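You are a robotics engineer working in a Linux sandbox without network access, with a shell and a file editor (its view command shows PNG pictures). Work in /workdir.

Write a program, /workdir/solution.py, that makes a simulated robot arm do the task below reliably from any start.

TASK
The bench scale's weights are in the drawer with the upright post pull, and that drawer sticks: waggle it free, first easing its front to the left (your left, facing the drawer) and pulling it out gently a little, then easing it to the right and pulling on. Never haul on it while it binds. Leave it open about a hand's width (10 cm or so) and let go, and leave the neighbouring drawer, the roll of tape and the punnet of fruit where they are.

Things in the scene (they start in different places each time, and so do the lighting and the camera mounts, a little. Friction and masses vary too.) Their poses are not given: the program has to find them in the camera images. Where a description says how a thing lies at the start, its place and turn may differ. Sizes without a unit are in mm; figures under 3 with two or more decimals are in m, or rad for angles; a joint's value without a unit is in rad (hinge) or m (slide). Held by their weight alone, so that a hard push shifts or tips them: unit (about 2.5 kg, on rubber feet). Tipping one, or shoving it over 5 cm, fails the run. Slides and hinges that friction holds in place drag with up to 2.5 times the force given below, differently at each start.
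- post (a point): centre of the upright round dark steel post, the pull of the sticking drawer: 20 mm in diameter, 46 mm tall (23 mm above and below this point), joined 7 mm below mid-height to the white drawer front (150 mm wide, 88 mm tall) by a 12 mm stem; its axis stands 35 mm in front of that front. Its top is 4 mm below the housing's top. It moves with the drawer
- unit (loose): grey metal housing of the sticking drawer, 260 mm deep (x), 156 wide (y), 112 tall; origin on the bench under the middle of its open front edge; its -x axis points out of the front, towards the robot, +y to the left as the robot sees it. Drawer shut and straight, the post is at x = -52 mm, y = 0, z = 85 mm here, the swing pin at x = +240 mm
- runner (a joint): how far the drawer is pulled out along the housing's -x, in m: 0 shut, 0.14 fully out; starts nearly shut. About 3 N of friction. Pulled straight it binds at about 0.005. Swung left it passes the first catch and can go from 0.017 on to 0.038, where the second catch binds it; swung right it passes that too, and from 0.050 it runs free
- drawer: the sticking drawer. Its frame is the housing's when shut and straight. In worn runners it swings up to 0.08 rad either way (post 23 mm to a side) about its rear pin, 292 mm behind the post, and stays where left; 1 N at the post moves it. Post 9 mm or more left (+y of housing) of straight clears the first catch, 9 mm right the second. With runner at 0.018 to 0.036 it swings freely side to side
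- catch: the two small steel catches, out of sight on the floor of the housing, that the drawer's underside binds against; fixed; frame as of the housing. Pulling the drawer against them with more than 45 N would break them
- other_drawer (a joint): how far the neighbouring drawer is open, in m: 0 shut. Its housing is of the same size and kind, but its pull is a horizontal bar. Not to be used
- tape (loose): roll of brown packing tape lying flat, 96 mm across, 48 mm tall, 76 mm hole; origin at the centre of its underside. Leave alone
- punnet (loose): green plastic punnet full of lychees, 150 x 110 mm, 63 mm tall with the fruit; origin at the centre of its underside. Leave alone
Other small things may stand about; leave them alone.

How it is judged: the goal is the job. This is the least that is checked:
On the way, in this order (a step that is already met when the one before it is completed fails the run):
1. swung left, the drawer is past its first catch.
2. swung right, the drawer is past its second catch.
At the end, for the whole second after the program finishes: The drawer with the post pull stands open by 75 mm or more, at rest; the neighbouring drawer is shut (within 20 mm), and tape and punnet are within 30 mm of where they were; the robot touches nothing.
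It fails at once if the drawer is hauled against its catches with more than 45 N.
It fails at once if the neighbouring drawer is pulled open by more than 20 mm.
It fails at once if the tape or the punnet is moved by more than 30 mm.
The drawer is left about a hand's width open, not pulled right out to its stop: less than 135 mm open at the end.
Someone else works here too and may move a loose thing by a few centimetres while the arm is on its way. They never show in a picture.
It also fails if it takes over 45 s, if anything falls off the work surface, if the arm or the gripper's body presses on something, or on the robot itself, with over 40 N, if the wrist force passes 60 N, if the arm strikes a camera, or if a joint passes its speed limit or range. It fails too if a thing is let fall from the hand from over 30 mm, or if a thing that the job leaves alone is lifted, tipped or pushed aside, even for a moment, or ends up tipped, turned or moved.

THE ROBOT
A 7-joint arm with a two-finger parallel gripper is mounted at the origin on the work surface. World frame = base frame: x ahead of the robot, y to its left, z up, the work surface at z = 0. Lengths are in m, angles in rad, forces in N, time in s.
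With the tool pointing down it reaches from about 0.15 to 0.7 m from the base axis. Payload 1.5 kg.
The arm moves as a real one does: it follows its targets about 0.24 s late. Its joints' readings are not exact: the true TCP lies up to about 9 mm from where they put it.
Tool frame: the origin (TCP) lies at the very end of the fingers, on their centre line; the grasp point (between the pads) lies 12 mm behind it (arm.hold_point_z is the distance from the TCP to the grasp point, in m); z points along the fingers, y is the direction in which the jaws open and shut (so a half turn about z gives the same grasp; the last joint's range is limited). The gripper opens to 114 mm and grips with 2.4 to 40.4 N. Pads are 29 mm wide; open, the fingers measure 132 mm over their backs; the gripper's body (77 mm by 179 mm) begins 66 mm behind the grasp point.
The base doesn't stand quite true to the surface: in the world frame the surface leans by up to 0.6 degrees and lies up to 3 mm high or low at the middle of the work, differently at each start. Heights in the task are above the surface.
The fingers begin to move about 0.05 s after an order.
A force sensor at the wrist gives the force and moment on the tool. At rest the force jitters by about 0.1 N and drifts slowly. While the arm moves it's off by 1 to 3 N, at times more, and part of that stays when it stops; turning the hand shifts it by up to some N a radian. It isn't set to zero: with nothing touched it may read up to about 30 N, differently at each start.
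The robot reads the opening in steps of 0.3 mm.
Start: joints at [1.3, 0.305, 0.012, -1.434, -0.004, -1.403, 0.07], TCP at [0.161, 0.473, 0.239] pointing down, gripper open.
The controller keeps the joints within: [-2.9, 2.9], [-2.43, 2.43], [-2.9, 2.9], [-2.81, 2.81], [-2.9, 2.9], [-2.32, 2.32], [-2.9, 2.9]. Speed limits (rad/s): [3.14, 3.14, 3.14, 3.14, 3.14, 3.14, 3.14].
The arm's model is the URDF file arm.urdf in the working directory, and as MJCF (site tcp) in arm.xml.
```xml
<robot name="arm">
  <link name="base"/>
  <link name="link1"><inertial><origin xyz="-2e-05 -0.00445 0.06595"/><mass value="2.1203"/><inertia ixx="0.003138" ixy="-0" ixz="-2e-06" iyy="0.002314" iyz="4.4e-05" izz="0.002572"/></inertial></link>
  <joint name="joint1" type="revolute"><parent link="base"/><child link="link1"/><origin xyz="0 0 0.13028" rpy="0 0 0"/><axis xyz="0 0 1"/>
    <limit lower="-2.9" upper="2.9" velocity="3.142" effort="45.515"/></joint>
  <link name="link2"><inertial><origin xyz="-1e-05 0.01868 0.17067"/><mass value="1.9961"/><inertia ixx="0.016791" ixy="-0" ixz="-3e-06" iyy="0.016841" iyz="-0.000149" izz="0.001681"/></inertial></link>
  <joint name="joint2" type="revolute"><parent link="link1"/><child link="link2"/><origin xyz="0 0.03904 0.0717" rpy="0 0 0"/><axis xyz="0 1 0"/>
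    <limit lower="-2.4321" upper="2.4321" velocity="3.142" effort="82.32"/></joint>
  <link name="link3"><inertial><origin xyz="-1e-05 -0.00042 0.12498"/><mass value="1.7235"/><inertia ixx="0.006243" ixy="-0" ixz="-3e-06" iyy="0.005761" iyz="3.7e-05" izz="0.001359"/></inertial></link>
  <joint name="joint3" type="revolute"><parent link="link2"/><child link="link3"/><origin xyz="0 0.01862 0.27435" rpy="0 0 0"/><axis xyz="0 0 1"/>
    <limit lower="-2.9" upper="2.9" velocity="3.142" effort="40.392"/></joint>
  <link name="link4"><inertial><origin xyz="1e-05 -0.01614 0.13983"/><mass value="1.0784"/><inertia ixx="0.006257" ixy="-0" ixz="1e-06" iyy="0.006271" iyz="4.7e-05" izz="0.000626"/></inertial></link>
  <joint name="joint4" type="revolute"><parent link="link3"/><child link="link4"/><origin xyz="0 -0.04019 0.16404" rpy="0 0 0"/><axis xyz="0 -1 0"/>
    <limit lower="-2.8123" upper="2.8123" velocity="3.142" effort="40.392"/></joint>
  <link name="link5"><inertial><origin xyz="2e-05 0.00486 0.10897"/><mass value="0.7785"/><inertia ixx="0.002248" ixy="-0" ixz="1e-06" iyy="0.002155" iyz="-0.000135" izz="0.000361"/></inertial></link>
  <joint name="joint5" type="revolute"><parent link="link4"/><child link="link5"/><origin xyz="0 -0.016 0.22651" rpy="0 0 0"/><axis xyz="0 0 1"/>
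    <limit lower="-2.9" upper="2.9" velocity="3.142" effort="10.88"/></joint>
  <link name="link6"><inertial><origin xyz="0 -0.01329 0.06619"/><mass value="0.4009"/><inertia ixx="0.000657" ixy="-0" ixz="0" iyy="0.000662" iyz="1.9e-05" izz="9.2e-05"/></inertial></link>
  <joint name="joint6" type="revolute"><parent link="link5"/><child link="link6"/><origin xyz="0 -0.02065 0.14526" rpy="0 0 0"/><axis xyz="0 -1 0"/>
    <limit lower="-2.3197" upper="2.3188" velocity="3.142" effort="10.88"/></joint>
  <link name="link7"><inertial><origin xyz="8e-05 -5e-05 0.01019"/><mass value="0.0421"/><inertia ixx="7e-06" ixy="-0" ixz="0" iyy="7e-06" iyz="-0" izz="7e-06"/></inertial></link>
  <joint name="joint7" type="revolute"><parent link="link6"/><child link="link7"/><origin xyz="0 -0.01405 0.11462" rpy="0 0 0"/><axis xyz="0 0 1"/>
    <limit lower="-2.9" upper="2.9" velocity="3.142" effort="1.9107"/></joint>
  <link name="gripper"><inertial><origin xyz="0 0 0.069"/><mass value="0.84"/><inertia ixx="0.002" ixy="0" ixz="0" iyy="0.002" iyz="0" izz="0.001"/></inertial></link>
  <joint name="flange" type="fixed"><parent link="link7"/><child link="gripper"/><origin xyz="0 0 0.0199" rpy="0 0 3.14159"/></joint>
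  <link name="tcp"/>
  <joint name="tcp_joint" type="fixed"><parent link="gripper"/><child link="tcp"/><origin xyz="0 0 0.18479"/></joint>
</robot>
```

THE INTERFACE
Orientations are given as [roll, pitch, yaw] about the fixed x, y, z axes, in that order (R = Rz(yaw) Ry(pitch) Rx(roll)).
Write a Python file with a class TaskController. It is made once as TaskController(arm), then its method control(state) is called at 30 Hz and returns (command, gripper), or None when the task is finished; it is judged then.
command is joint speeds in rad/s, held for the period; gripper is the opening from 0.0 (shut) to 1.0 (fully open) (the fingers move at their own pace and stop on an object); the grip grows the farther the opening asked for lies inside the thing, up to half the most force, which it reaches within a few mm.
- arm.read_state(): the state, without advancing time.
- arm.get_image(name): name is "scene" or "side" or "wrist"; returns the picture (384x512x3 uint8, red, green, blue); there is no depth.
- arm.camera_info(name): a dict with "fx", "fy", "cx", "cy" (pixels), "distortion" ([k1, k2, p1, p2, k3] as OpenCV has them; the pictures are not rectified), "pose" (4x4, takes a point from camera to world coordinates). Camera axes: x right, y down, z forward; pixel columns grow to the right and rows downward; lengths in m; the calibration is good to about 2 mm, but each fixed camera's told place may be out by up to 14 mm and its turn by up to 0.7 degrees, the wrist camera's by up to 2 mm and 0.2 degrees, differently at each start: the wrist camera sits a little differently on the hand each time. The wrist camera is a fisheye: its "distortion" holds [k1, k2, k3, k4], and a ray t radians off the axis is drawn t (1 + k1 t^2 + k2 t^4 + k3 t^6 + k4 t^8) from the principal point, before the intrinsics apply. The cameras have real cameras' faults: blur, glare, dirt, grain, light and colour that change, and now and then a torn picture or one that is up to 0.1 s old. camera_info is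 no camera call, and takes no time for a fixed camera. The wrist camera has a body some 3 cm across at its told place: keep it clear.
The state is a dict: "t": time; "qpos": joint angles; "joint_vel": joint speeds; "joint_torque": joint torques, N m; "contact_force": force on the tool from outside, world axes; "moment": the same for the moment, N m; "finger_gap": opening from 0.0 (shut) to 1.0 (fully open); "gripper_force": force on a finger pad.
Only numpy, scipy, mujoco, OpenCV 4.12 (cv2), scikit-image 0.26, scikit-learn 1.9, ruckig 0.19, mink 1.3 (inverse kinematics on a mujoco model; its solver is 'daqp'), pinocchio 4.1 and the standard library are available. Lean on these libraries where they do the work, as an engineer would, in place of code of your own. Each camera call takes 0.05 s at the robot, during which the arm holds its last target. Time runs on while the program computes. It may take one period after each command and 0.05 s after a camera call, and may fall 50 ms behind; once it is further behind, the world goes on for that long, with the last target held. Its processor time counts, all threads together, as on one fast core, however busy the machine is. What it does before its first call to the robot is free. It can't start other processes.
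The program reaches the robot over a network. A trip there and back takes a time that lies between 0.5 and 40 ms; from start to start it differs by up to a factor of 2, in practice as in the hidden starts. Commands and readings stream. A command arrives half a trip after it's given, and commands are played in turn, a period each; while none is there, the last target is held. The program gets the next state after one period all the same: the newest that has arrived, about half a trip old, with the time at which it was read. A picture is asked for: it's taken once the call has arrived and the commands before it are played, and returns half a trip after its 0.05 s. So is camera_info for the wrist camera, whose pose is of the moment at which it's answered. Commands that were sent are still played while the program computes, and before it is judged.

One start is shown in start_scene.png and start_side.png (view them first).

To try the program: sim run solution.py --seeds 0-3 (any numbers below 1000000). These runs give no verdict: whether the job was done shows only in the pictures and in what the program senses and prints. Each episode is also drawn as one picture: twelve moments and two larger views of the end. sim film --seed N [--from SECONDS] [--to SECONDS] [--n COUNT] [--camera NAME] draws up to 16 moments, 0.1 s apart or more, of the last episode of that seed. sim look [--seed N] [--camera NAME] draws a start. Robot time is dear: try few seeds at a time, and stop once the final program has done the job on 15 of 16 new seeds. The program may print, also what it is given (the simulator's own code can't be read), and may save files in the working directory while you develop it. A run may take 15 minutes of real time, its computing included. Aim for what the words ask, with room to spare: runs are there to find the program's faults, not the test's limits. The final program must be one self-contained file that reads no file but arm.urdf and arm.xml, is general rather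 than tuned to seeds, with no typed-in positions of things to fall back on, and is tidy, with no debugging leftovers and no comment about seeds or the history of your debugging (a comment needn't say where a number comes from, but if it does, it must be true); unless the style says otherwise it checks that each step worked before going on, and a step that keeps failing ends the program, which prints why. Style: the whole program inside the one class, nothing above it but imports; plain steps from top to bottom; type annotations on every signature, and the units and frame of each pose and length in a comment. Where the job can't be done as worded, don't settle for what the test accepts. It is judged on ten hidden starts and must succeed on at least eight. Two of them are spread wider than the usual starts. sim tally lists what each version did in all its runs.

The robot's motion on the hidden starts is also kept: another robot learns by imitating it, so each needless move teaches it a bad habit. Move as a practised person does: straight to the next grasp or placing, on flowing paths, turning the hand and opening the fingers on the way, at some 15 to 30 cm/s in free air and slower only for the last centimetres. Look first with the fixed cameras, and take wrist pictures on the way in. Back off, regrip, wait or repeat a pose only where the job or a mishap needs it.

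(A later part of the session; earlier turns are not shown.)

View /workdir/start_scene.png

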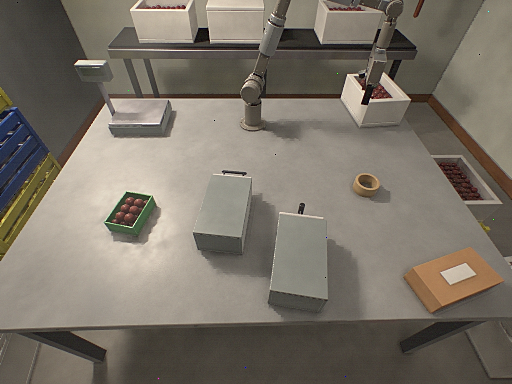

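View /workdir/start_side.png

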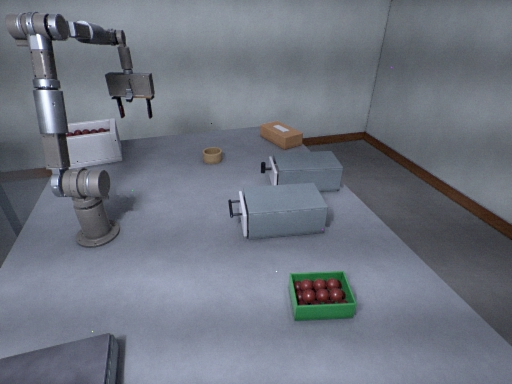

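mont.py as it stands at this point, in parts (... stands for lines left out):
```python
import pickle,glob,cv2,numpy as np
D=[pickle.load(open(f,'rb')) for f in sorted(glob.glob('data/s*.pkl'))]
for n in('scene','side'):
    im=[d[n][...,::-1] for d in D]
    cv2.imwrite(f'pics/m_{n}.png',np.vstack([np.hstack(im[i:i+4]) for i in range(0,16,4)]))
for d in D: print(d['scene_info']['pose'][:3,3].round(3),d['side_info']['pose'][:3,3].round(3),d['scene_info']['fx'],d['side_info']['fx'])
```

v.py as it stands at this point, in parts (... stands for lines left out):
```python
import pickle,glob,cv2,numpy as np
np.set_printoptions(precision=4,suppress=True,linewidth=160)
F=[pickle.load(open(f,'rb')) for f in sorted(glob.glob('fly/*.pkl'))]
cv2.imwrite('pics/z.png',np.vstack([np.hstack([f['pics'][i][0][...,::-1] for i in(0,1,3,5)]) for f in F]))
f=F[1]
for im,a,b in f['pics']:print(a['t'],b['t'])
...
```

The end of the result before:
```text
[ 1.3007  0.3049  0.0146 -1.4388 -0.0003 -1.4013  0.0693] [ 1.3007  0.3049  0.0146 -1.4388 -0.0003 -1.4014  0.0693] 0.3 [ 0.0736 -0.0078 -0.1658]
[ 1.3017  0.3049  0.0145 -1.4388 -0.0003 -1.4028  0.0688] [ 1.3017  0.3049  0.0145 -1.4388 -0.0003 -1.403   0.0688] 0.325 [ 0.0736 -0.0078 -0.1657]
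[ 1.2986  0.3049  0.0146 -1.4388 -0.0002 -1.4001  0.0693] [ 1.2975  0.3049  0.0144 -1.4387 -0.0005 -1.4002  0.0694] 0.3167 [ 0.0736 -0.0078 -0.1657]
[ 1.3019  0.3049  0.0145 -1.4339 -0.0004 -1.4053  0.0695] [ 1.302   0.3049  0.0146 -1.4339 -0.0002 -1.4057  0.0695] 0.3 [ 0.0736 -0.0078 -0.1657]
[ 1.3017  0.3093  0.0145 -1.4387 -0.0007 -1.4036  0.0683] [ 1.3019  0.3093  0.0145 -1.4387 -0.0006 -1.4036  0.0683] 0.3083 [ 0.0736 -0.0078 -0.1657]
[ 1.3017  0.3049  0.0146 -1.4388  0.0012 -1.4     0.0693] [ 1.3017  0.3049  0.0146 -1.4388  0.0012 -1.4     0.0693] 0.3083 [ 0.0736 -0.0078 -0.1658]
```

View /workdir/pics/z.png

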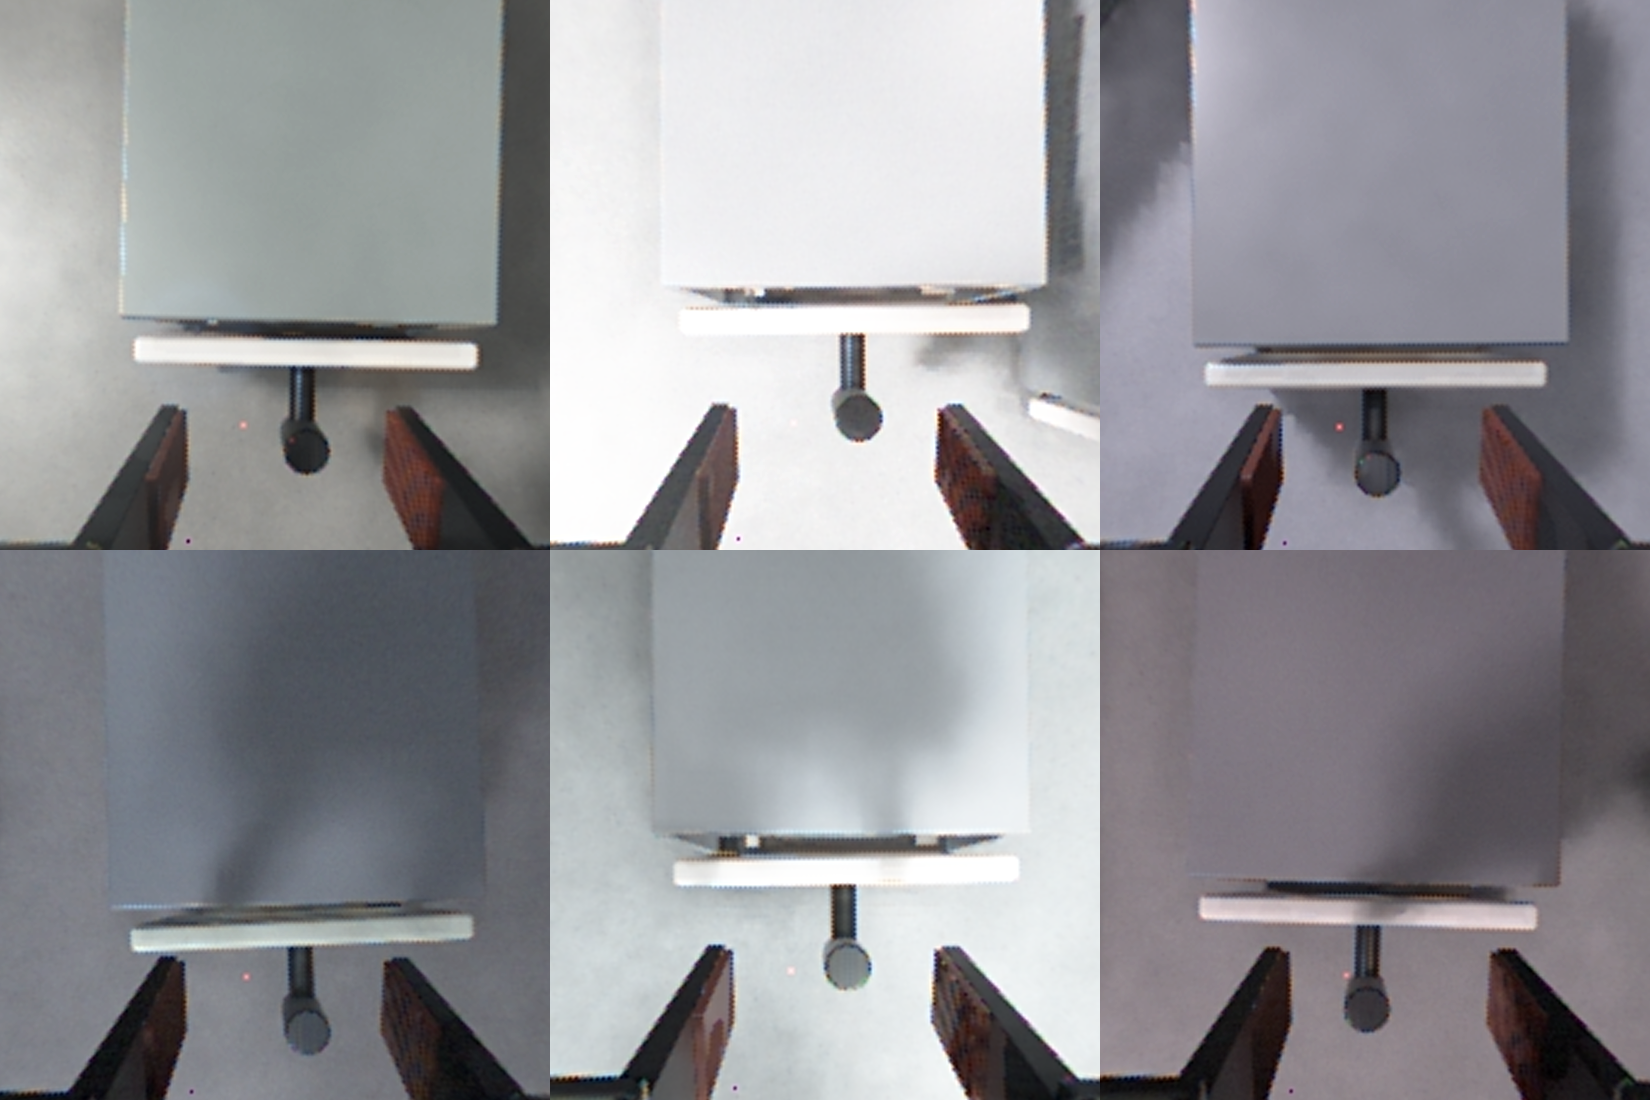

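```bash
cd /workdir; cat > solution.py <<'E'
from collections.abc import Generator, Iterator
from typing import Any

import cv2
import mink
import mujoco
import numpy as np
import ruckig
from scipy.interpolate import BSpline
from scipy.spatial.transform import Rotation


class TaskController:
    """Waggles the sticking drawer free by its post and leaves it a hand's width open.

    Lengths are in m, angles in rad, forces in N and times in s.
    World frame: the arm's base frame. Housing frame: origin on the bench under the middle of
    the housing's front edge, x into the housing, y to the left, z up.
    A "pose" is [x, y, z, yaw, tilt]: the TCP in the world frame, the heading of the hand, and
    how far the fingers lean from straight down towards that heading.
    A "unit" is [x, y, z, yaw, runner, side]: the housing frame in the world frame, how far the
    drawer is out, and how far its post is swung to the left (housing frame).
    """

    Command = tuple[np.ndarray, float]  # joint speeds (rad/s), finger opening (0 to 1)
    Steps = Generator[Command, None, None]
    Check = Generator[Command, None, bool]

    # The robot.
    PERIOD = 1 / 30  # s
    START_JOINTS = np.array([1.3, 0.305, 0.012, -1.434, -0.004, -1.403, 0.07])  # rad
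    JOINT_SPEED = 2.0  # rad/s, the most that is commanded
    FULL_GAP = 0.114  # m between the open fingers
    PICTURE_AGE = 0.04  # s from a picture's exposure to the state read just after it

    # The housing and its shut, straight drawer: m, housing frame.
    DEPTH, HALF_WIDTH, TOP = 0.260, 0.078, 0.112
    FRONT_FACE, FRONT_BACK, FRONT_HALF_WIDTH, FRONT_TOP = -0.017, -0.007, 0.075, 0.102
    POST_X, POST_RADIUS, POST_TOP = -0.052, 0.010, 0.108
    PIN_X = 0.240

    # The grasp.
    GRASP_HEIGHT = 0.080  # m, TCP above the bench
    TILT = 0.2  # rad; lengthens the reach and lets the wrist camera see along the housing
    WIDE_GAP, NEAR_GAP = 0.080, 0.050  # m between the fingers: on the way in, beside the post

    # The waggle: m, housing frame.
    SWING = 0.016  # midway between clearing a catch (0.009) and the side stop (0.023)
    BETWEEN_CATCHES = 0.027  # middle of the stretch in which the drawer swings freely
    OPEN = 0.100
    BIND_FORCE = 13.0  # N; the runners drag with up to 7.5 N
    TOUCH_FORCE = 8.0  # N; more than this on the way in is a collision

    TRIES = 3

    def __init__(self, arm: Any) -> None:
        self.arm = arm
        self.model = mujoco.MjModel.from_xml_path("arm.xml")
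        self.target = mink.Configuration(self.model)  # the joint target the arm follows
        self.reading = mink.Configuration(self.model)  # scratch, for measured joints
        self.hand_task = mink.FrameTask("tcp", "site", 1.0, 0.3, lm_damping=1e-3)
        self.elbow_task = mink.PostureTask(self.model, cost=[0, 0, 0.01, 0, 0, 0, 0])
        self.elbow_task.set_target(self.START_JOINTS)
        speeds = {self.model.joint(i).name: self.JOINT_SPEED for i in range(self.model.njnt)}
        self.limits = [mink.ConfigurationLimit(self.model, min_distance_from_limits=0.05),
                       mink.VelocityLimit(self.model, speeds)]
        self.edges = self._model_edges()
        self.random = np.random.default_rng(0)
        self.states: list[dict] = []
        self.wrist: dict = {}  # the wrist camera's calibration
        self.mount = np.eye(4)  # wrist camera frame to tool frame
        self.pose = np.zeros(5)  # the pose last commanded
        self.unit = np.zeros(6)  # the unit as last seen
        self.seen_from = np.zeros(3)  # m, world frame: the TCP when the unit was last seen
        self.gap = self.FULL_GAP  # m, the finger opening commanded
        self.force_zero = np.zeros(3)  # N, world axes
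        self.steps = self._job()

    def control(self, state: dict) -> Command | None:
        self.states.append(state)
        return next(self.steps, None)

    # ------------------------------------------------------------------ the job

    def _job(self) -> Steps:
        self._read_start()
        try:
            self._find_unit()
            yield from self._take_post()
            yield from self._ease_past_catch(self.SWING, self.BETWEEN_CATCHES, 0.04)
            yield from self._ease_past_catch(-self.SWING, self.OPEN, 0.08)
            yield from self._let_go()
            print(f"Done: the drawer stands {self.unit[4] * 1000:.0f} mm open.")
        except RuntimeError as reason:
            print(f"Stopped: {reason}.")
            if self.gap == 0.0:
                yield from self._let_go()

    def _read_start(self) -> None:
        joints = self.states[-1]["qpos"]
        self.wrist = self.arm.camera_info("wrist")
        self.mount = np.linalg.inv(self._tool_frame(joints)) @ self.wrist["pose"]
        # The joints rest a few mrad off the controller's first target.
        at_start = np.allclose(joints, self.START_JOINTS, atol=0.02)
        self.target.update(self.START_JOINTS if at_start else joints)
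        tool = self._tool_frame(self.target.q)
        self.pose = np.r_[tool[:3, 3], np.arctan2(tool[1, 0], tool[0, 0]), 0.0]

    def _find_unit(self) -> None:
        """Finds the housing with the post pull, anywhere within reach, in the scene camera."""
        camera = self.arm.camera_info("scene")
        for _ in range(self.TRIES):
            picture = self._log_picture(self.arm.get_image("scene"))
            ahead = np.array([0.55, 0.0])  # m, world frame: middle of the area searched
            self.unit, score = self._search(picture, camera, ahead, (0.28, 0.45),
                                            np.arange(-0.8, 0.81, 0.04))
            if score > 1.85:
                return
        raise RuntimeError("the scene camera shows no drawer with a post pull")

    def _take_post(self) -> Steps:
        for _ in range(self.TRIES):
            if (yield from self._reach()) and (yield from self._grip()):
                return
            yield from self._let_go()
            if not self._look(search=0.15):
                self._find_unit()
        raise RuntimeError("could not get hold of the post")

    def _reach(self) -> Check:
        """Sweeps over and down around the post, steering by wrist pictures on the way."""
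        planned = self._grasp_pose()
        above = self._withdrawn(planned, 0.13)
        distance = np.linalg.norm((self.pose - above)[:3])
        corners = [self.pose, self._withdrawn(planned, 0.04), planned]
        if distance > 0.15:
            corners[1:1] = [above + (self.pose - above) * 0.14 / distance, above]
        looks = [0.14, 0.08, 0.045]  # m of path left at each picture
        shift = np.zeros(5)  # the part of the pictures' correction applied so far
        start_gap, seen = self.gap, False
        for pose, left in self._path(corners, speed=0.28, braking=0.15):
            if looks and left < looks[0]:
                looks = [mark for mark in looks if mark <= left]
                seen = self._look(search=0.07) or (not looks and self._look(search=0.07))
                self._zero_force()
                if not looks and not seen:
                    return False
            self.gap = min(np.interp(left, [0.0, 0.03, 0.2, 0.4],
                                     [self.NEAR_GAP, self.WIDE_GAP, self.WIDE_GAP, start_gap]),
                           self.gap + 0.004)
            while True:
                pending = self._grasp_pose() - planned - shift
                size = np.linalg.norm(pending[:3])
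                shift += pending * min(0.25, 0.004 / max(size, 1e-9))
                yield self._command(pose + shift)
                # The fingers go down beside the post only once they are lined up with it.
                if looks or size < 0.01:
                    break
            if not looks and np.linalg.norm(self._force()) > self.TOUCH_FORCE:
                return False
        return True

    def _grip(self) -> Check:
        """Closes the fingers and checks that they hold the post near the middle of the pads."""
        yield from self._arrive(0.008)
        self.gap = 0.0
        for _ in range(45):
            yield self._command(self.pose)
            if self.states[-1]["gripper_force"] > 8.0:
                break
        width = self.states[-1]["finger_gap"] * self.FULL_GAP
        if abs(width - 2 * self.POST_RADIUS) > 0.004 or not (self._look() or self._look()):
            return False
        self._zero_force()
        return bool(np.linalg.norm((self._grasp_pose()[:3] - self.seen_from)[:2]) < 0.009)

    def _ease_past_catch(self, side: float, runner: float, speed: float) -> Steps:
        """Swings the post to `side`, then draws the drawer out to `runner` (m, housing frame)."""
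        for _ in range(self.TRIES):
            yield from self._move_post(np.array([np.nan, side]), 0.06)
            if self.unit[5] * np.sign(side) < 0.011:
                continue
            yield from self._move_post(np.array([runner, np.nan]), speed)
            if abs(self.unit[4] - runner) < max(0.006, 0.12 * runner):
                return
            side += np.sign(side) * 0.002
        raise RuntimeError(f"the drawer still binds when swung {'left' if side > 0 else 'right'}")

    def _move_post(self, goal: np.ndarray, speed: float) -> Steps:
        """One gentle stroke to [runner, side] (m; NaN: as it is), then a look at the result."""
        change = np.nan_to_num(goal - self.unit[4:]) * [-1, 1]  # m, housing frame
        turn = self._turn(self.unit[3])
        end = self.pose.copy()
        ahead = (self.pose[:2] - self.seen_from[:2]) @ turn  # m, housing frame: the arm's lag
        end[:2] += turn @ np.where(np.isnan(goal), 0.0, change - ahead)
        direction = (end - self.pose)[:2] / max(np.linalg.norm((end - self.pose)[:2]), 1e-9)
        for pose, _ in self._path([self.pose, end], speed, braking=0.3):
            force = self._force()
            if -force[:2] @ direction > self.BIND_FORCE:
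                relief = np.r_[self._tcp()[:2] - 0.002 * direction, self.pose[2:]]
                yield self._command(relief)
                yield from self._wait(0.4)
                break
            # The hand gives way up and down, so that it neither lifts the unit nor leans on it.
            pose[2] = self.pose[2] + 0.0004 * self.PERIOD * (force[2] - np.clip(force[2], -2, 2))
            yield self._command(pose)
        yield from self._arrive(0.003)
        if not any(self._look() for _ in range(self.TRIES)):
            raise RuntimeError("lost sight of the drawer")

    def _let_go(self) -> Steps:
        """Opens the fingers and draws them up clear of the post."""
        self.gap = max(self.gap, self.NEAR_GAP)
        for _ in range(30):
            if self.states[-1]["finger_gap"] * self.FULL_GAP > 2 * self.POST_RADIUS + 0.003:
                break
            yield self._command(self.pose)
        for pose, _ in self._path([self.pose, self._withdrawn(self.pose, 0.07)], 0.2, 0.6):
            yield self._command(pose)
        yield from self._arrive(0.005)

    # ------------------------------------------------------------------ motion

    def _grasp_pose(self) -> np.ndarray:
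        """The pose that puts the middle of the pads on the post's axis."""
        past_axis = self.arm.hold_point_z * np.sin(self.TILT)
        post = [self.POST_X - self.unit[4] + past_axis, self.unit[5]]  # m, housing frame
        return np.r_[self.unit[:2] + self._turn(self.unit[3]) @ post,
                     self.unit[2] + self.GRASP_HEIGHT, self.unit[3], self.TILT]

    def _withdrawn(self, pose: np.ndarray, distance: float) -> np.ndarray:
        """The pose `distance` (m) back along the fingers."""
        return pose - np.r_[distance * self._orientation(pose)[:, 2], 0.0, 0.0]

    def _path(self, corners: list[np.ndarray], speed: float,
              braking: float) -> Iterator[tuple[np.ndarray, float]]:
        """Gives, each period, a pose on a curve that rounds the corners and the length left (m).

        `speed` is in m/s and `braking` in m/s^2.
        """
        degree = min(2, len(corners) - 1)
        knots = np.r_[[0] * degree, np.linspace(0, 1, len(corners) - degree + 1), [1] * degree]
        poses = BSpline(knots, np.array(corners), degree)(np.linspace(0, 1, 300))
        along = np.r_[0, np.cumsum(np.linalg.norm(np.diff(poses[:, :3], axis=0), axis=1))]
        request, timing = ruckig.InputParameter(1), ruckig.Trajectory(1)
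        request.current_position, request.target_position = [0.0], [along[-1]]
        request.max_velocity, request.max_jerk = [speed], [6.0]
        request.max_acceleration, request.min_acceleration = [3 * speed + 0.1], [-braking]
        ruckig.Ruckig(1).calculate(request, timing)
        for time in np.arange(self.PERIOD, timing.duration + self.PERIOD, self.PERIOD):
            done = timing.at_time(min(time, timing.duration))[0][0]
            yield np.array([np.interp(done, along, row) for row in poses.T]), along[-1] - done

    def _arrive(self, tolerance: float) -> Steps:
        """Gives the lagging arm a moment to come within `tolerance` (m) of its target."""
        for _ in range(12):
            if np.linalg.norm(self._tcp() - self.pose[:3]) < tolerance:
                return
            yield self._command(self.pose)

    def _wait(self, duration: float) -> Steps:
        for _ in range(round(duration / self.PERIOD)):
            yield self._command(self.pose)

    def _command(self, pose: np.ndarray) -> Command:
        """The command that takes the arm's target to `pose` in one period."""
        self.pose = pose.copy()
        rotation = mink.SO3.from_matrix(self._orientation(pose))
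        self.hand_task.set_target(mink.SE3.from_rotation_and_translation(rotation, pose[:3]))
        speeds = mink.solve_ik(self.target, [self.hand_task, self.elbow_task], self.PERIOD,
                               "daqp", damping=1e-5, limits=self.limits)
        self.target.integrate_inplace(speeds, self.PERIOD)
        return speeds, self.gap / self.FULL_GAP

    def _tool_frame(self, joints: np.ndarray) -> np.ndarray:
        """Tool frame to world frame (4x4)."""
        self.reading.update(joints)
        return self.reading.get_transform_frame_to_world("tcp", "site").as_matrix()

    def _tcp(self) -> np.ndarray:
        """The measured TCP: m, world frame."""
        return self._tool_frame(self.states[-1]["qpos"])[:3, 3]

    def _zero_force(self) -> None:
        self.force_zero = np.mean([state["contact_force"] for state in self.states[-4:]], axis=0)

    def _force(self) -> np.ndarray:
        """The force on the hand since it was last zeroed: N, world axes."""
        recent = [state["contact_force"] for state in self.states[-2:]]
        return np.mean(recent, axis=0) - self.force_zero

    @staticmethod
    def _orientation(pose: np.ndarray) -> np.ndarray:
        """Tool axes to world axes (3x3)."""
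        return Rotation.from_euler("xyz", [np.pi, -pose[4], pose[3]]).as_matrix()

    @staticmethod
    def _turn(angle: float) -> np.ndarray:
        return np.array([[np.cos(angle), -np.sin(angle)], [np.sin(angle), np.cos(angle)]])

    # ------------------------------------------------------------------ vision

    def _look(self, search: float = 0.0) -> bool:
        """Updates the unit from a wrist picture, and tells whether it was seen.

        With `search` (m) the unit may have moved that far; without, the post is in the hand.
        """
        picture = self._log_picture(self.arm.get_image("wrist"))
        recent = self.states[-8:] + [self.arm.read_state()]
        times = [state["t"] for state in recent]
        joints = [np.interp(times[-1] - self.PICTURE_AGE, times, angles)
                  for angles in np.transpose([state["qpos"] for state in recent])]
        tool = self._tool_frame(np.array(joints))
        camera = {**self.wrist, "pose": tool @ self.mount}
        guess = self.unit.copy()
        if search:
            yaws = guess[3] + np.arange(-0.3, 0.31, 0.05)
            guess, score = self._search(picture, camera, guess[:2], (search, search), yaws)
            if score < 1.4:
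                return False
        elif self.gap == 0.0 and self.holding:
            guess[4:] += (tool[:2, 3] - self.seen_from[:2]) @ self._turn(guess[3]) * [-1, 1]
        unit, support = self._fit(picture, camera, guess)
        if support < 0.3:
            return False
        self.unit, self.seen_from = unit, tool[:3, 3]
        return True

    def _search(self, picture: np.ndarray, camera: dict, centre: np.ndarray,
                reach: tuple[float, float], yaws: np.ndarray) -> tuple[np.ndarray, float]:
        """The best match for the housing with a post, and its score, in a view from above.

        Tries `yaws` and every place within `reach` (m, along x and y) of `centre` (m, world frame).
        """
        cell = 0.004  # m per pixel of the view from above
        half = int((np.hypot(*reach) + 0.2) / cell)
        x, y = np.meshgrid(*[np.arange(-half, half + 1) * cell] * 2)
        x, y = x + centre[0] + 0.1, y + centre[1]
        colour = self._sample(picture, camera, np.dstack([x, y, np.full_like(x, self.TOP)]))
        grey = colour.mean(axis=2)
        tint = cv2.blur(colour - grey[..., None], (3, 3))
        gaudy = np.abs(tint - np.median(tint[::4, ::4], axis=(0, 1))).max(axis=2) > 0.3
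        dark = cv2.morphologyEx(cv2.GaussianBlur(grey, (0, 0), 0.8), cv2.MORPH_BLACKHAT,
                                np.ones((11, 11)))
        layers = np.dstack([grey, gaudy, dark / (dark + 0.5)]).astype(np.float32)
        return None, 0

    def _sample(self, picture: np.ndarray, camera: dict, points: np.ndarray) -> np.ndarray:
        """The picture's values at a 2-D array of points (m, world frame)."""
        local = (points - camera["pose"][:3, 3]) @ camera["pose"][:3, :3]
        k = camera["distortion"]
        if len(k) == 4:
            radius = np.hypot(local[..., 0], local[..., 1]) + 1e-9
            angle = np.arctan2(radius, local[..., 2])
            scale = angle * np.polyval([*k[::-1], 1.0], angle**2) / radius
            u, v = local[..., 0] * scale, local[..., 1] * scale
        else:
            x, y = local[..., 0] / local[..., 2], local[..., 1] / local[..., 2]
            r2 = x * x + y * y
            scale = np.polyval([k[4], k[1], k[0], 1.0], r2)
            u = x * scale + 2 * k[2] * x * y + k[3] * (r2 + 2 * x * x)
            v = y * scale + 2 * k[3] * x * y + k[2] * (r2 + 2 * y * y)
        columns = (camera["fx"] * u + camera["cx"]).astype(np.float32)
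        rows = (camera["fy"] * v + camera["cy"]).astype(np.float32)
        return cv2.remap(picture, columns, rows, cv2.INTER_LINEAR, borderMode=cv2.BORDER_REPLICATE)

    @staticmethod
    def _log_picture(picture: np.ndarray) -> np.ndarray:
        """Log brightness, in which a contrast is the same in any light."""
        return np.log(np.arange(256, dtype=np.float32) + 8)[picture]
E
cat > vis.txt <<'E'
    def _search(self, picture: np.ndarray, camera: dict, centre: np.ndarray,
                reach: tuple[float, float], yaws: np.ndarray) -> tuple[np.ndarray, float]:
        """The best match for the housing with a post, and its score, in a view from above.

        Tries `yaws` and every place within `reach` (m, along the housing's x and y) of `centre`
        (m, world frame).
        """
        cell = 0.004  # m per pixel of the view from above
        half = int(np.hypot(reach[0] + 0.29, reach[1] + 0.1) / cell)
        x, y = np.meshgrid(*[np.arange(-half, half + 1) * cell] * 2)
        plane = np.dstack([x + centre[0], y + centre[1], np.full_like(x, self.TOP)])
        colour = self._sample(picture, camera, plane)
        grey = colour @ np.full(3, 1 / 3, np.float32)
        dark = cv2.morphologyEx(cv2.GaussianBlur(grey, (0, 0), 0.8), cv2.MORPH_BLACKHAT,
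                                np.ones((11, 11)))
        gaudy = np.abs(cv2.blur(colour[..., 0] - colour[..., 1], (3, 3))
                       - np.median(colour[::4, ::4, 0] - colour[::4, ::4, 1])) > 0.25
        layers = np.dstack([grey, dark / (dark + 0.5), gaudy]).astype(np.float32)

        columns, rows = (2 * round(side / cell) + 1 for side in reach)
        before, behind, beside = 25, 72, 26  # pixels that the template needs around a place
        corner = -np.array([columns // 2 + before, rows // 2 + beside])

        def at(layer: np.ndarray, along: float, across: float) -> np.ndarray:
            """For each place tried, the layer at an offset from it (m, housing frame)."""
            column, row = before + round(along / cell), beside + round(across / cell)
            return layer[row:row + rows, column:column + columns]

        best, best_score = np.zeros(6), -np.inf
        for yaw in yaws:
            turn = self._turn(yaw)
            grey, dark, gaudy = cv2.split(cv2.warpAffine(
                layers, np.c_[turn, half + turn @ corner],
                (columns + before + behind, rows + 2 * beside),
                flags=cv2.INTER_LINEAR | cv2.WARP_INVERSE_MAP))
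            # The outline of the housing's top.
            lengthwise, crosswise = cv2.blur(grey, (15, 1)), cv2.blur(grey, (1, 11))
            sides = self._saturate(np.abs(cv2.Sobel(lengthwise, -1, 0, 1, ksize=1)), 0.06)
            ends = self._saturate(np.abs(cv2.Sobel(crosswise, -1, 1, 0, ksize=1)), 0.06)
            score = sum(at(sides, along, across) for along in (0.035, 0.1, 0.16, 0.225)
                        for across in (-self.HALF_WIDTH, self.HALF_WIDTH)) / 8
            score += sum(at(ends, self.DEPTH, across) for across in (-0.05, 0.0, 0.05)) / 6
            # The drawer front: a narrow white strip.
            strip = cv2.morphologyEx(crosswise, cv2.MORPH_TOPHAT, np.ones((1, 5)))
            strip = cv2.dilate(self._saturate(strip, 0.1), np.ones((1, 3)))
            score += sum(at(strip, -0.008, across) for across in (-0.045, 0.0, 0.045)) / 4
            # The post: dark, with nothing dark to either side, as a bar would have.
            dark = cv2.blur(dark, (7, 3))
            post = dark - np.maximum(np.roll(dark, 6, axis=0), np.roll(dark, -6, axis=0))
            score += 1.5 * at(cv2.dilate(post, np.ones((7, 3))), -0.045, 0.0)
            # The housing is grey, unlike the tape and the punnet.
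            score -= 5 * at(cv2.blur(gaudy, (77, 33)), 0.09, 0.0)
            _, peak, _, place = cv2.minMaxLoc(score)
            if peak > best_score:
                offset = (np.array(place) - [columns // 2, rows // 2]) * cell
                best, best_score = np.r_[centre + turn @ offset, 0.0, yaw, 0.0, 0.0], peak
        return best, best_score

    def _model_edges(self) -> dict[str, np.ndarray]:
        """Short, level pieces of the unit's outline with the drawer shut (m, housing frame).

        Each has a centre, an outward direction, a half length, the sign of its inside's
        brightness over its outside's (0: either), and belongs to the drawer or to the housing.
        """
        pieces = []
        for sign in (-1, 1):
            for x in np.arange(0.012, 0.15, 0.02):
                pieces.append((x, sign * self.HALF_WIDTH, self.TOP, sign * np.pi / 2, 0.009, 0, 0))
            for x in (-0.002, 0.0, 0.002):
                pieces.append(((self.FRONT_FACE + self.FRONT_BACK) / 2 + x,
                               sign * self.FRONT_HALF_WIDTH, self.FRONT_TOP,
                               sign * np.pi / 2, 0.001, 1, 1))
        for y in np.linspace(-0.06, 0.06, 8):
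            pieces.append((0.0, y, self.TOP, np.pi, 0.007, 1, 0))
            pieces.append((self.FRONT_BACK, y, self.FRONT_TOP, 0.0, 0.007, 1, 1))
            pieces.append((self.FRONT_FACE, y, self.FRONT_TOP, np.pi, 0.007, 1, 1))
        for angle in np.pi + np.linspace(-1.5, 1.5, 9):
            pieces.append((self.POST_X + self.POST_RADIUS * np.cos(angle),
                           self.POST_RADIUS * np.sin(angle), self.POST_TOP, angle, 0.002, -1, 1))
        table = np.array(pieces)
        return {"centre": table[:, :3], "outward": table[:, 3], "half": table[:, 4],
                "sign": table[:, 5], "drawer": table[:, 6]}

    def _place_edges(self, unit: np.ndarray) -> tuple[np.ndarray, np.ndarray]:
        """The edge pieces' centres (m, world frame) and outward unit vectors for a unit."""
        centre, drawer = self.edges["centre"], self.edges["drawer"]
        swing = -np.arcsin(unit[5] / (self.PIN_X - self.POST_X))
        swung = (centre[:, :2] - [self.PIN_X, 0]) @ self._turn(swing).T + [self.PIN_X - unit[4], 0]
        flat = np.where(drawer[:, None] > 0, swung, centre[:, :2]) @ self._turn(unit[3]).T
        outward = self.edges["outward"] + unit[3] + swing * drawer
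        return (np.c_[flat, centre[:, 2]] + unit[:3],
                np.c_[np.cos(outward), np.sin(outward), np.zeros_like(outward)])

    def _fit(self, picture: np.ndarray, camera: dict, unit: np.ndarray) -> tuple[np.ndarray, float]:
        """Moves the unit until its edges lie on the picture's; also gives their mean strength."""
        step, count = 0.0005, 40  # m between samples across an edge, and samples to each side
        across = np.arange(-count, count + 1) * step
        eye, sign = camera["pose"][:3, 3], self.edges["sign"][:, None]
        pieces = np.arange(len(sign))
        spread = np.array([0.004, 0.004, 0.007, 0.02, 0.003, 0.004])  # m and rad, as in a unit
        for blur in (3.0, 2.0, 1.0):
            # How strong an edge the picture has at each distance across each piece.
            centre, outward = self._place_edges(unit)
            along = np.cross(outward, [0, 0, 1]) * self.edges["half"][:, None]
            points = (centre[:, None, None] + outward[:, None, None] * across[:, None, None]
                      + along[:, None, None] * np.linspace(-1, 1, 7)[:, None])
            values = self._sample(picture, camera, points.reshape(len(pieces), -1, 3))
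            profile = values.reshape(len(pieces), len(across), 7, 3).mean(axis=2)
            drop = np.roll(profile, 2, axis=1) - np.roll(profile, -2, axis=1)
            contrast = np.where(sign == 0, np.sqrt(np.mean(drop**2, axis=2)),
                                np.maximum(sign * drop.mean(axis=2), 0))
            contrast[:, [0, 1, -2, -1]] = 0
            strength = contrast / (0.04 + contrast.max(axis=1, keepdims=True) / 2 + contrast / 2)
            strength = cv2.GaussianBlur(strength, (21, 1), blur)

            # How far across each piece appears to move per change in each value of the unit.
            motion = []
            for nudge in np.eye(6) * 1e-4:
                ray = self._place_edges(unit + nudge)[0] - eye
                apparent = eye + ray * ((centre[:, 2] - eye[2]) / ray[:, 2])[:, None]
                motion.append(np.sum((apparent - centre) * outward, axis=1) / 1e-4)

            # Cross-entropy search for the change that puts most edge under the pieces.
            change, scatter = np.zeros(6), np.diag(spread)
            for _ in range(4):
                trials = change + self.random.standard_normal((600, 6)) @ scatter.T
                index = np.clip(np.rint(trials @ motion / step).astype(int) + count, 0, 2 * count)
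                support = strength[pieces, index].mean(axis=1)
                elite = np.argsort(support)[-30:]
                change = trials[elite].mean(axis=0)
                scatter = np.linalg.cholesky(np.cov(trials[elite].T) + np.diag(spread / 20) ** 2)
            unit, spread = unit + change, spread / 1.7
        return unit, float(support.max())

    @staticmethod
    def _saturate(contrast: np.ndarray, knee: float) -> np.ndarray:
        """Maps a contrast to 0..1, so that one strong edge cannot outvote several faint ones."""
        return contrast / (contrast + knee)

E
python - <<'E'
s=open('solution.py').read()
a=s.index('    def _search(');b=s.index('    def _sample(')
open('solution.py','w').write(s[:a]+open('vis.txt').read()+s[b:])
E
cat > t1.py <<'E'
from v2 import *
from solution import TaskController as TC
c=TC(None)
def overlay(im,cam,u,S=2):
    o=cv2.resize(cv2.normalize(im,None,0,255,cv2.NORM_MINMAX)[...,::-1],None,fx=S,fy=S,interpolation=cv2.INTER_CUBIC)
    ce,n=c._place_edges(u)
    for p in (project(ce,cam,True)+.5)*S-.5: cv2.circle(o,(int(p[0]*16),int(p[1]*16)),24,(0,0,255),-1,cv2.LINE_AA,4)
    return o
if __name__=='__main__':
  for fn in sorted(glob.glob('data/s*.pkl')):
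    d_=pickle.load(open(fn,'rb'));t=time.time()
    u,s=c._search(c._log_picture(d_['scene']),d_['scene_info'],np.array([.55,0]),(.28,.45),np.arange(-.8,.81,.04));print(u,round(s,2),round(time.time()-t,3))
  out=[]
  for f in F:
    print('scene',np.array(f['est'][:3]));row=[]
    T=np.array([s['t'] for s,_ in f['log']]);Q=np.array([s['qpos'] for s,_ in f['log']])
    for k,(im,a,b) in enumerate(f['pics']):
        tt=b['t']-.04;q=np.array([np.interp(tt,[a['t'],b['t']],[a['qpos'][i],b['qpos'][i]]) for i in range(7)])
        cam=dict(f['info']);cam['pose']=fk(q)@np.linalg.inv(fk(f['q0']))@f['info']['pose']
        t=time.time();L=c._log_picture(im)
        g,s=c._search(L,cam,np.array(f['est'][:2]),(.07,.07),f['est'][2]+np.arange(-.3,.31,.05));t1=time.time()
        u,su=c._fit(L,cam,g);print(k,fk(q)[:3,3].round(3),g[[0,1,3]],round(s,2),u,round(su,2),round(t1-t,3),round(time.time()-t1,3))
        if k in(1,2,5):row.append(overlay(im,cam,u)[:560,250:950])
    out.append(np.hstack(row))
  cv2.imwrite('pics/z.png',np.vstack(out[:3]));cv2.imwrite('pics/z2.png',np.vstack(out[3:]))
E
OMP_NUM_THREADS=1 python t1.py
```

View /workdir/pics/z.png

```text
[0.6045 0.1141 0.     0.16   0.     0.    ] 2.51 0.089
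[ 0.653  -0.1964  0.     -0.2     0.      0.    ] 2.31 0.073
[0.6883 0.0892 0.     0.12   0.     0.    ] 2.61 0.07
[0.622 0.164 0.    0.    0.    0.   ] 2.54 0.083
[ 0.5699 -0.098   0.      0.2     0.      0.    ] 2.56 0.106
[ 0.6841 -0.2001  0.     -0.36    0.      0.    ] 2.59 0.093
[ 0.6841  0.1283  0.     -0.16    0.      0.    ] 2.19 0.079
[ 0.5123 -0.2181  0.     -0.28    0.      0.    ] 2.31 0.091
[0.6265 0.1785 0.     0.16   0.     0.    ] 2.46 0.09
[ 0.5724 -0.2328  0.      0.32    0.      0.    ] 2.56 0.086
[0.6775 0.1564 0.     0.2    0.     0.    ] 2.49 0.088
[0.5414 0.189  0.     0.28   0.     0.    ] 2.57 0.079
[ 0.5548 -0.171   0.     -0.16    0.      0.    ] 2.34 0.083
[ 0.6198 -0.1138  0.      0.4     0.      0.    ] 2.49 0.087
[ 0.5799 -0.0532  0.     -0.04    0.      0.    ] 2.53 0.083
[ 0.6445  0.2342  0.     -0.32    0.      0.    ] 2.5 0.089
scene [0.688 0.088 0.16 ]
0 [0.452 0.228 0.239] [0.6743 0.0664 0.11  ] 1.74 [ 0.6826  0.064  -0.0034  0.1322  0.0022  0.0031] 0.62 0.011 0.021
1 [0.53  0.162 0.239] [0.673  0.0783 0.11  ] 1.94 [ 0.6729  0.0839  0.0196  0.1307 -0.      0.0027] 0.7 0.008 0.014
2 [0.589 0.114 0.237] [0.6734 0.0743 0.11  ] 1.79 [ 0.6831  0.0698 -0.007   0.1339  0.0012  0.0002] 0.76 0.011 0.018
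3 [0.632 0.081 0.208] [0.6735 0.0776 0.16  ] 2.06 [ 0.682   0.073  -0.0085  0.1368  0.0014 -0.0008] 0.77 0.009 0.015
4 [0.639 0.078 0.153] [0.6695 0.0769 0.16  ] 1.95 [ 0.6818  0.0737 -0.0084  0.1383  0.0015 -0.0009] 0.77 0.01 0.018
5 [0.639 0.077 0.137] [0.6814 0.0788 0.16  ] 1.69 [ 0.6819  0.0735 -0.0067  0.1386  0.0016 -0.001 ] 0.77 0.01 0.017
scene [0.604 0.116 0.16 ]
0 [0.382 0.264 0.239] [0.6065 0.1002 0.16  ] 1.67 [0.6112 0.099  0.0001 0.1638 0.0014 0.0019] 0.58 0.013 0.015
1 [0.45  0.198 0.238] [0.6053 0.1081 0.16  ] 1.75 [ 0.6006  0.1186  0.0258  0.1608 -0.0007  0.0002] 0.57 0.01 0.017
2 [0.506 0.146 0.236] [0.6065 0.1002 0.16  ] 1.95 [ 0.6124  0.1013 -0.0024  0.1601  0.0001 -0.0003] 0.62 0.01 0.02
3 [0.549 0.11  0.209] [0.6059 0.1042 0.16  ] 1.96 [ 0.6108  0.1051 -0.0057  0.1623 -0.0007 -0.0017] 0.61 0.011 0.016
4 [0.555 0.106 0.152] [0.6086 0.1127 0.16  ] 1.7 [ 0.6108  0.1055 -0.004   0.1646  0.0009 -0.0018] 0.65 0.009 0.014
5 [0.556 0.105 0.137] [0.6099 0.1048 0.16  ] 1.75 [ 0.611   0.1053 -0.0029  0.1662  0.0008 -0.0016] 0.66 0.009 0.014
scene [ 0.572 -0.096  0.2  ]
0 [0.393 0.093 0.238] [ 0.5406 -0.1024  0.2   ] 1.63 [ 0.5461 -0.0977  0.0141  0.1941 -0.0013  0.0024] 0.58 0.009 0.015
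1 [0.447 0.007 0.238] [ 0.5425 -0.0883  0.15  ] 1.74 [ 0.5481 -0.0877  0.0142  0.1978 -0.0002 -0.0021] 0.56 0.01 0.015
2 [ 0.487 -0.057  0.235] [ 0.5446 -0.1016  0.2   ] 1.67 [ 0.5555 -0.1051 -0.0091  0.2049  0.0015  0.0031] 0.74 0.01 0.016
3 [ 0.517 -0.103  0.206] [ 0.5334 -0.0467  0.2   ] 1.91 [ 0.5429 -0.0411  0.0261  0.1982 -0.0007  0.0026] 0.28 0.01 0.017
4 [ 0.522 -0.108  0.153] [ 0.544 -0.068  0.   ] 1.91 [ 0.5461 -0.0755  0.0011 -0.027  -0.0024  0.0033] 0.23 0.01 0.017
5 [ 0.522 -0.108  0.137] [ 0.544 -0.072  0.   ] 1.86 [ 0.5475 -0.0803  0.0126 -0.0024 -0.0083  0.0063] 0.26 0.011 0.017
scene [ 0.656 -0.192 -0.24 ]
0 [0.472 0.011 0.238] [ 0.6172 -0.199  -0.24  ] 1.8 [ 0.6285 -0.2055 -0.0074 -0.2149 -0.0008  0.0007] 0.57 0.01 0.013
1 [ 0.53  -0.074  0.238] [ 0.6191 -0.1931 -0.19  ] 1.63 [ 0.6288 -0.1902  0.0056 -0.2177 -0.0015 -0.004 ] 0.53 0.009 0.014
2 [ 0.572 -0.136  0.235] [ 0.6211 -0.1999 -0.24  ] 1.86 [ 0.6312 -0.2    -0.0111 -0.2127  0.0001 -0.0014] 0.65 0.01 0.014
3 [ 0.602 -0.178  0.203] [ 0.6356 -0.1922 -0.19  ] 1.88 [ 0.6322 -0.1967 -0.0137 -0.2076  0.0013 -0.0019] 0.73 0.009 0.013
4 [ 0.605 -0.184  0.151] [ 0.6398 -0.1204 -0.29  ] 1.86 [ 0.65   -0.1135 -0.0078 -0.2214  0.0018 -0.0031] 0.38 0.009 0.013
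5 [ 0.605 -0.184  0.136] [ 0.6226 -0.2267 -0.04  ] 1.84 [ 0.6233 -0.2404 -0.0093 -0.1899  0.0015  0.0032] 0.38 0.008 0.014
scene [0.62  0.164 0.   ]
0 [0.38  0.304 0.239] [0.616 0.152 0.   ] 1.68 [ 0.6242  0.1499 -0.0041  0.0055 -0.0017  0.    ] 0.54 0.009 0.013
1 [0.464 0.239 0.24 ] [0.62  0.152 0.   ] 1.85 [ 0.6249  0.1582  0.0032 -0.0176 -0.0006 -0.007 ] 0.55 0.008 0.014
2 [0.522 0.195 0.237] [0.62 0.16 0.  ] 1.9 [ 0.6275  0.1538 -0.0071 -0.0055  0.0002 -0.0025] 0.6 0.009 0.014
3 [0.566 0.165 0.208] [0.616 0.164 0.   ] 2.07 [ 0.6261  0.1569 -0.01    0.0057  0.0013 -0.0026] 0.62 0.009 0.015
4 [0.572 0.162 0.155] [0.612 0.208 0.   ] 1.78 [ 0.6253  0.2101  0.0013 -0.0055  0.0019  0.0031] 0.33 0.009 0.015
5 [0.572 0.162 0.14 ] [0.6241 0.1778 0.3   ] 1.71 [ 0.6178  0.1736  0.0075  0.2814 -0.0062 -0.0057] 0.29 0.01 0.016
scene [ 0.688 -0.204 -0.36 ]
0 [ 0.501 -0.002  0.239] [ 0.6593 -0.1898 -0.46  ] 1.91 [ 0.6594 -0.194   0.0207 -0.3968 -0.0004  0.0032] 0.5 0.009 0.015
1 [ 0.556 -0.078  0.239] [ 0.6639 -0.1892 -0.41  ] 1.77 [ 0.672  -0.192   0.0061 -0.3903 -0.0012  0.0019] 0.58 0.009 0.016
2 [ 0.6   -0.141  0.237] [ 0.6728 -0.1887 -0.41  ] 2.0 [ 0.676  -0.2024 -0.0131 -0.3898  0.0004  0.0029] 0.66 0.01 0.016
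3 [ 0.631 -0.185  0.208] [ 0.6728 -0.1887 -0.41  ] 2.06 [ 0.6762 -0.1989 -0.0144 -0.3861  0.001   0.0014] 0.73 0.01 0.014
4 [ 0.64  -0.189  0.151] [ 0.6825 -0.1675 -0.56  ] 2.09 [ 0.6952 -0.1538  0.0009 -0.4258  0.001  -0.0059] 0.38 0.009 0.014
5 [ 0.639 -0.19   0.137] [ 0.6804 -0.1709 -0.56  ] 1.95 [ 0.6902 -0.172   0.0325 -0.4981 -0.0005  0.0021] 0.29 0.009 0.014
```

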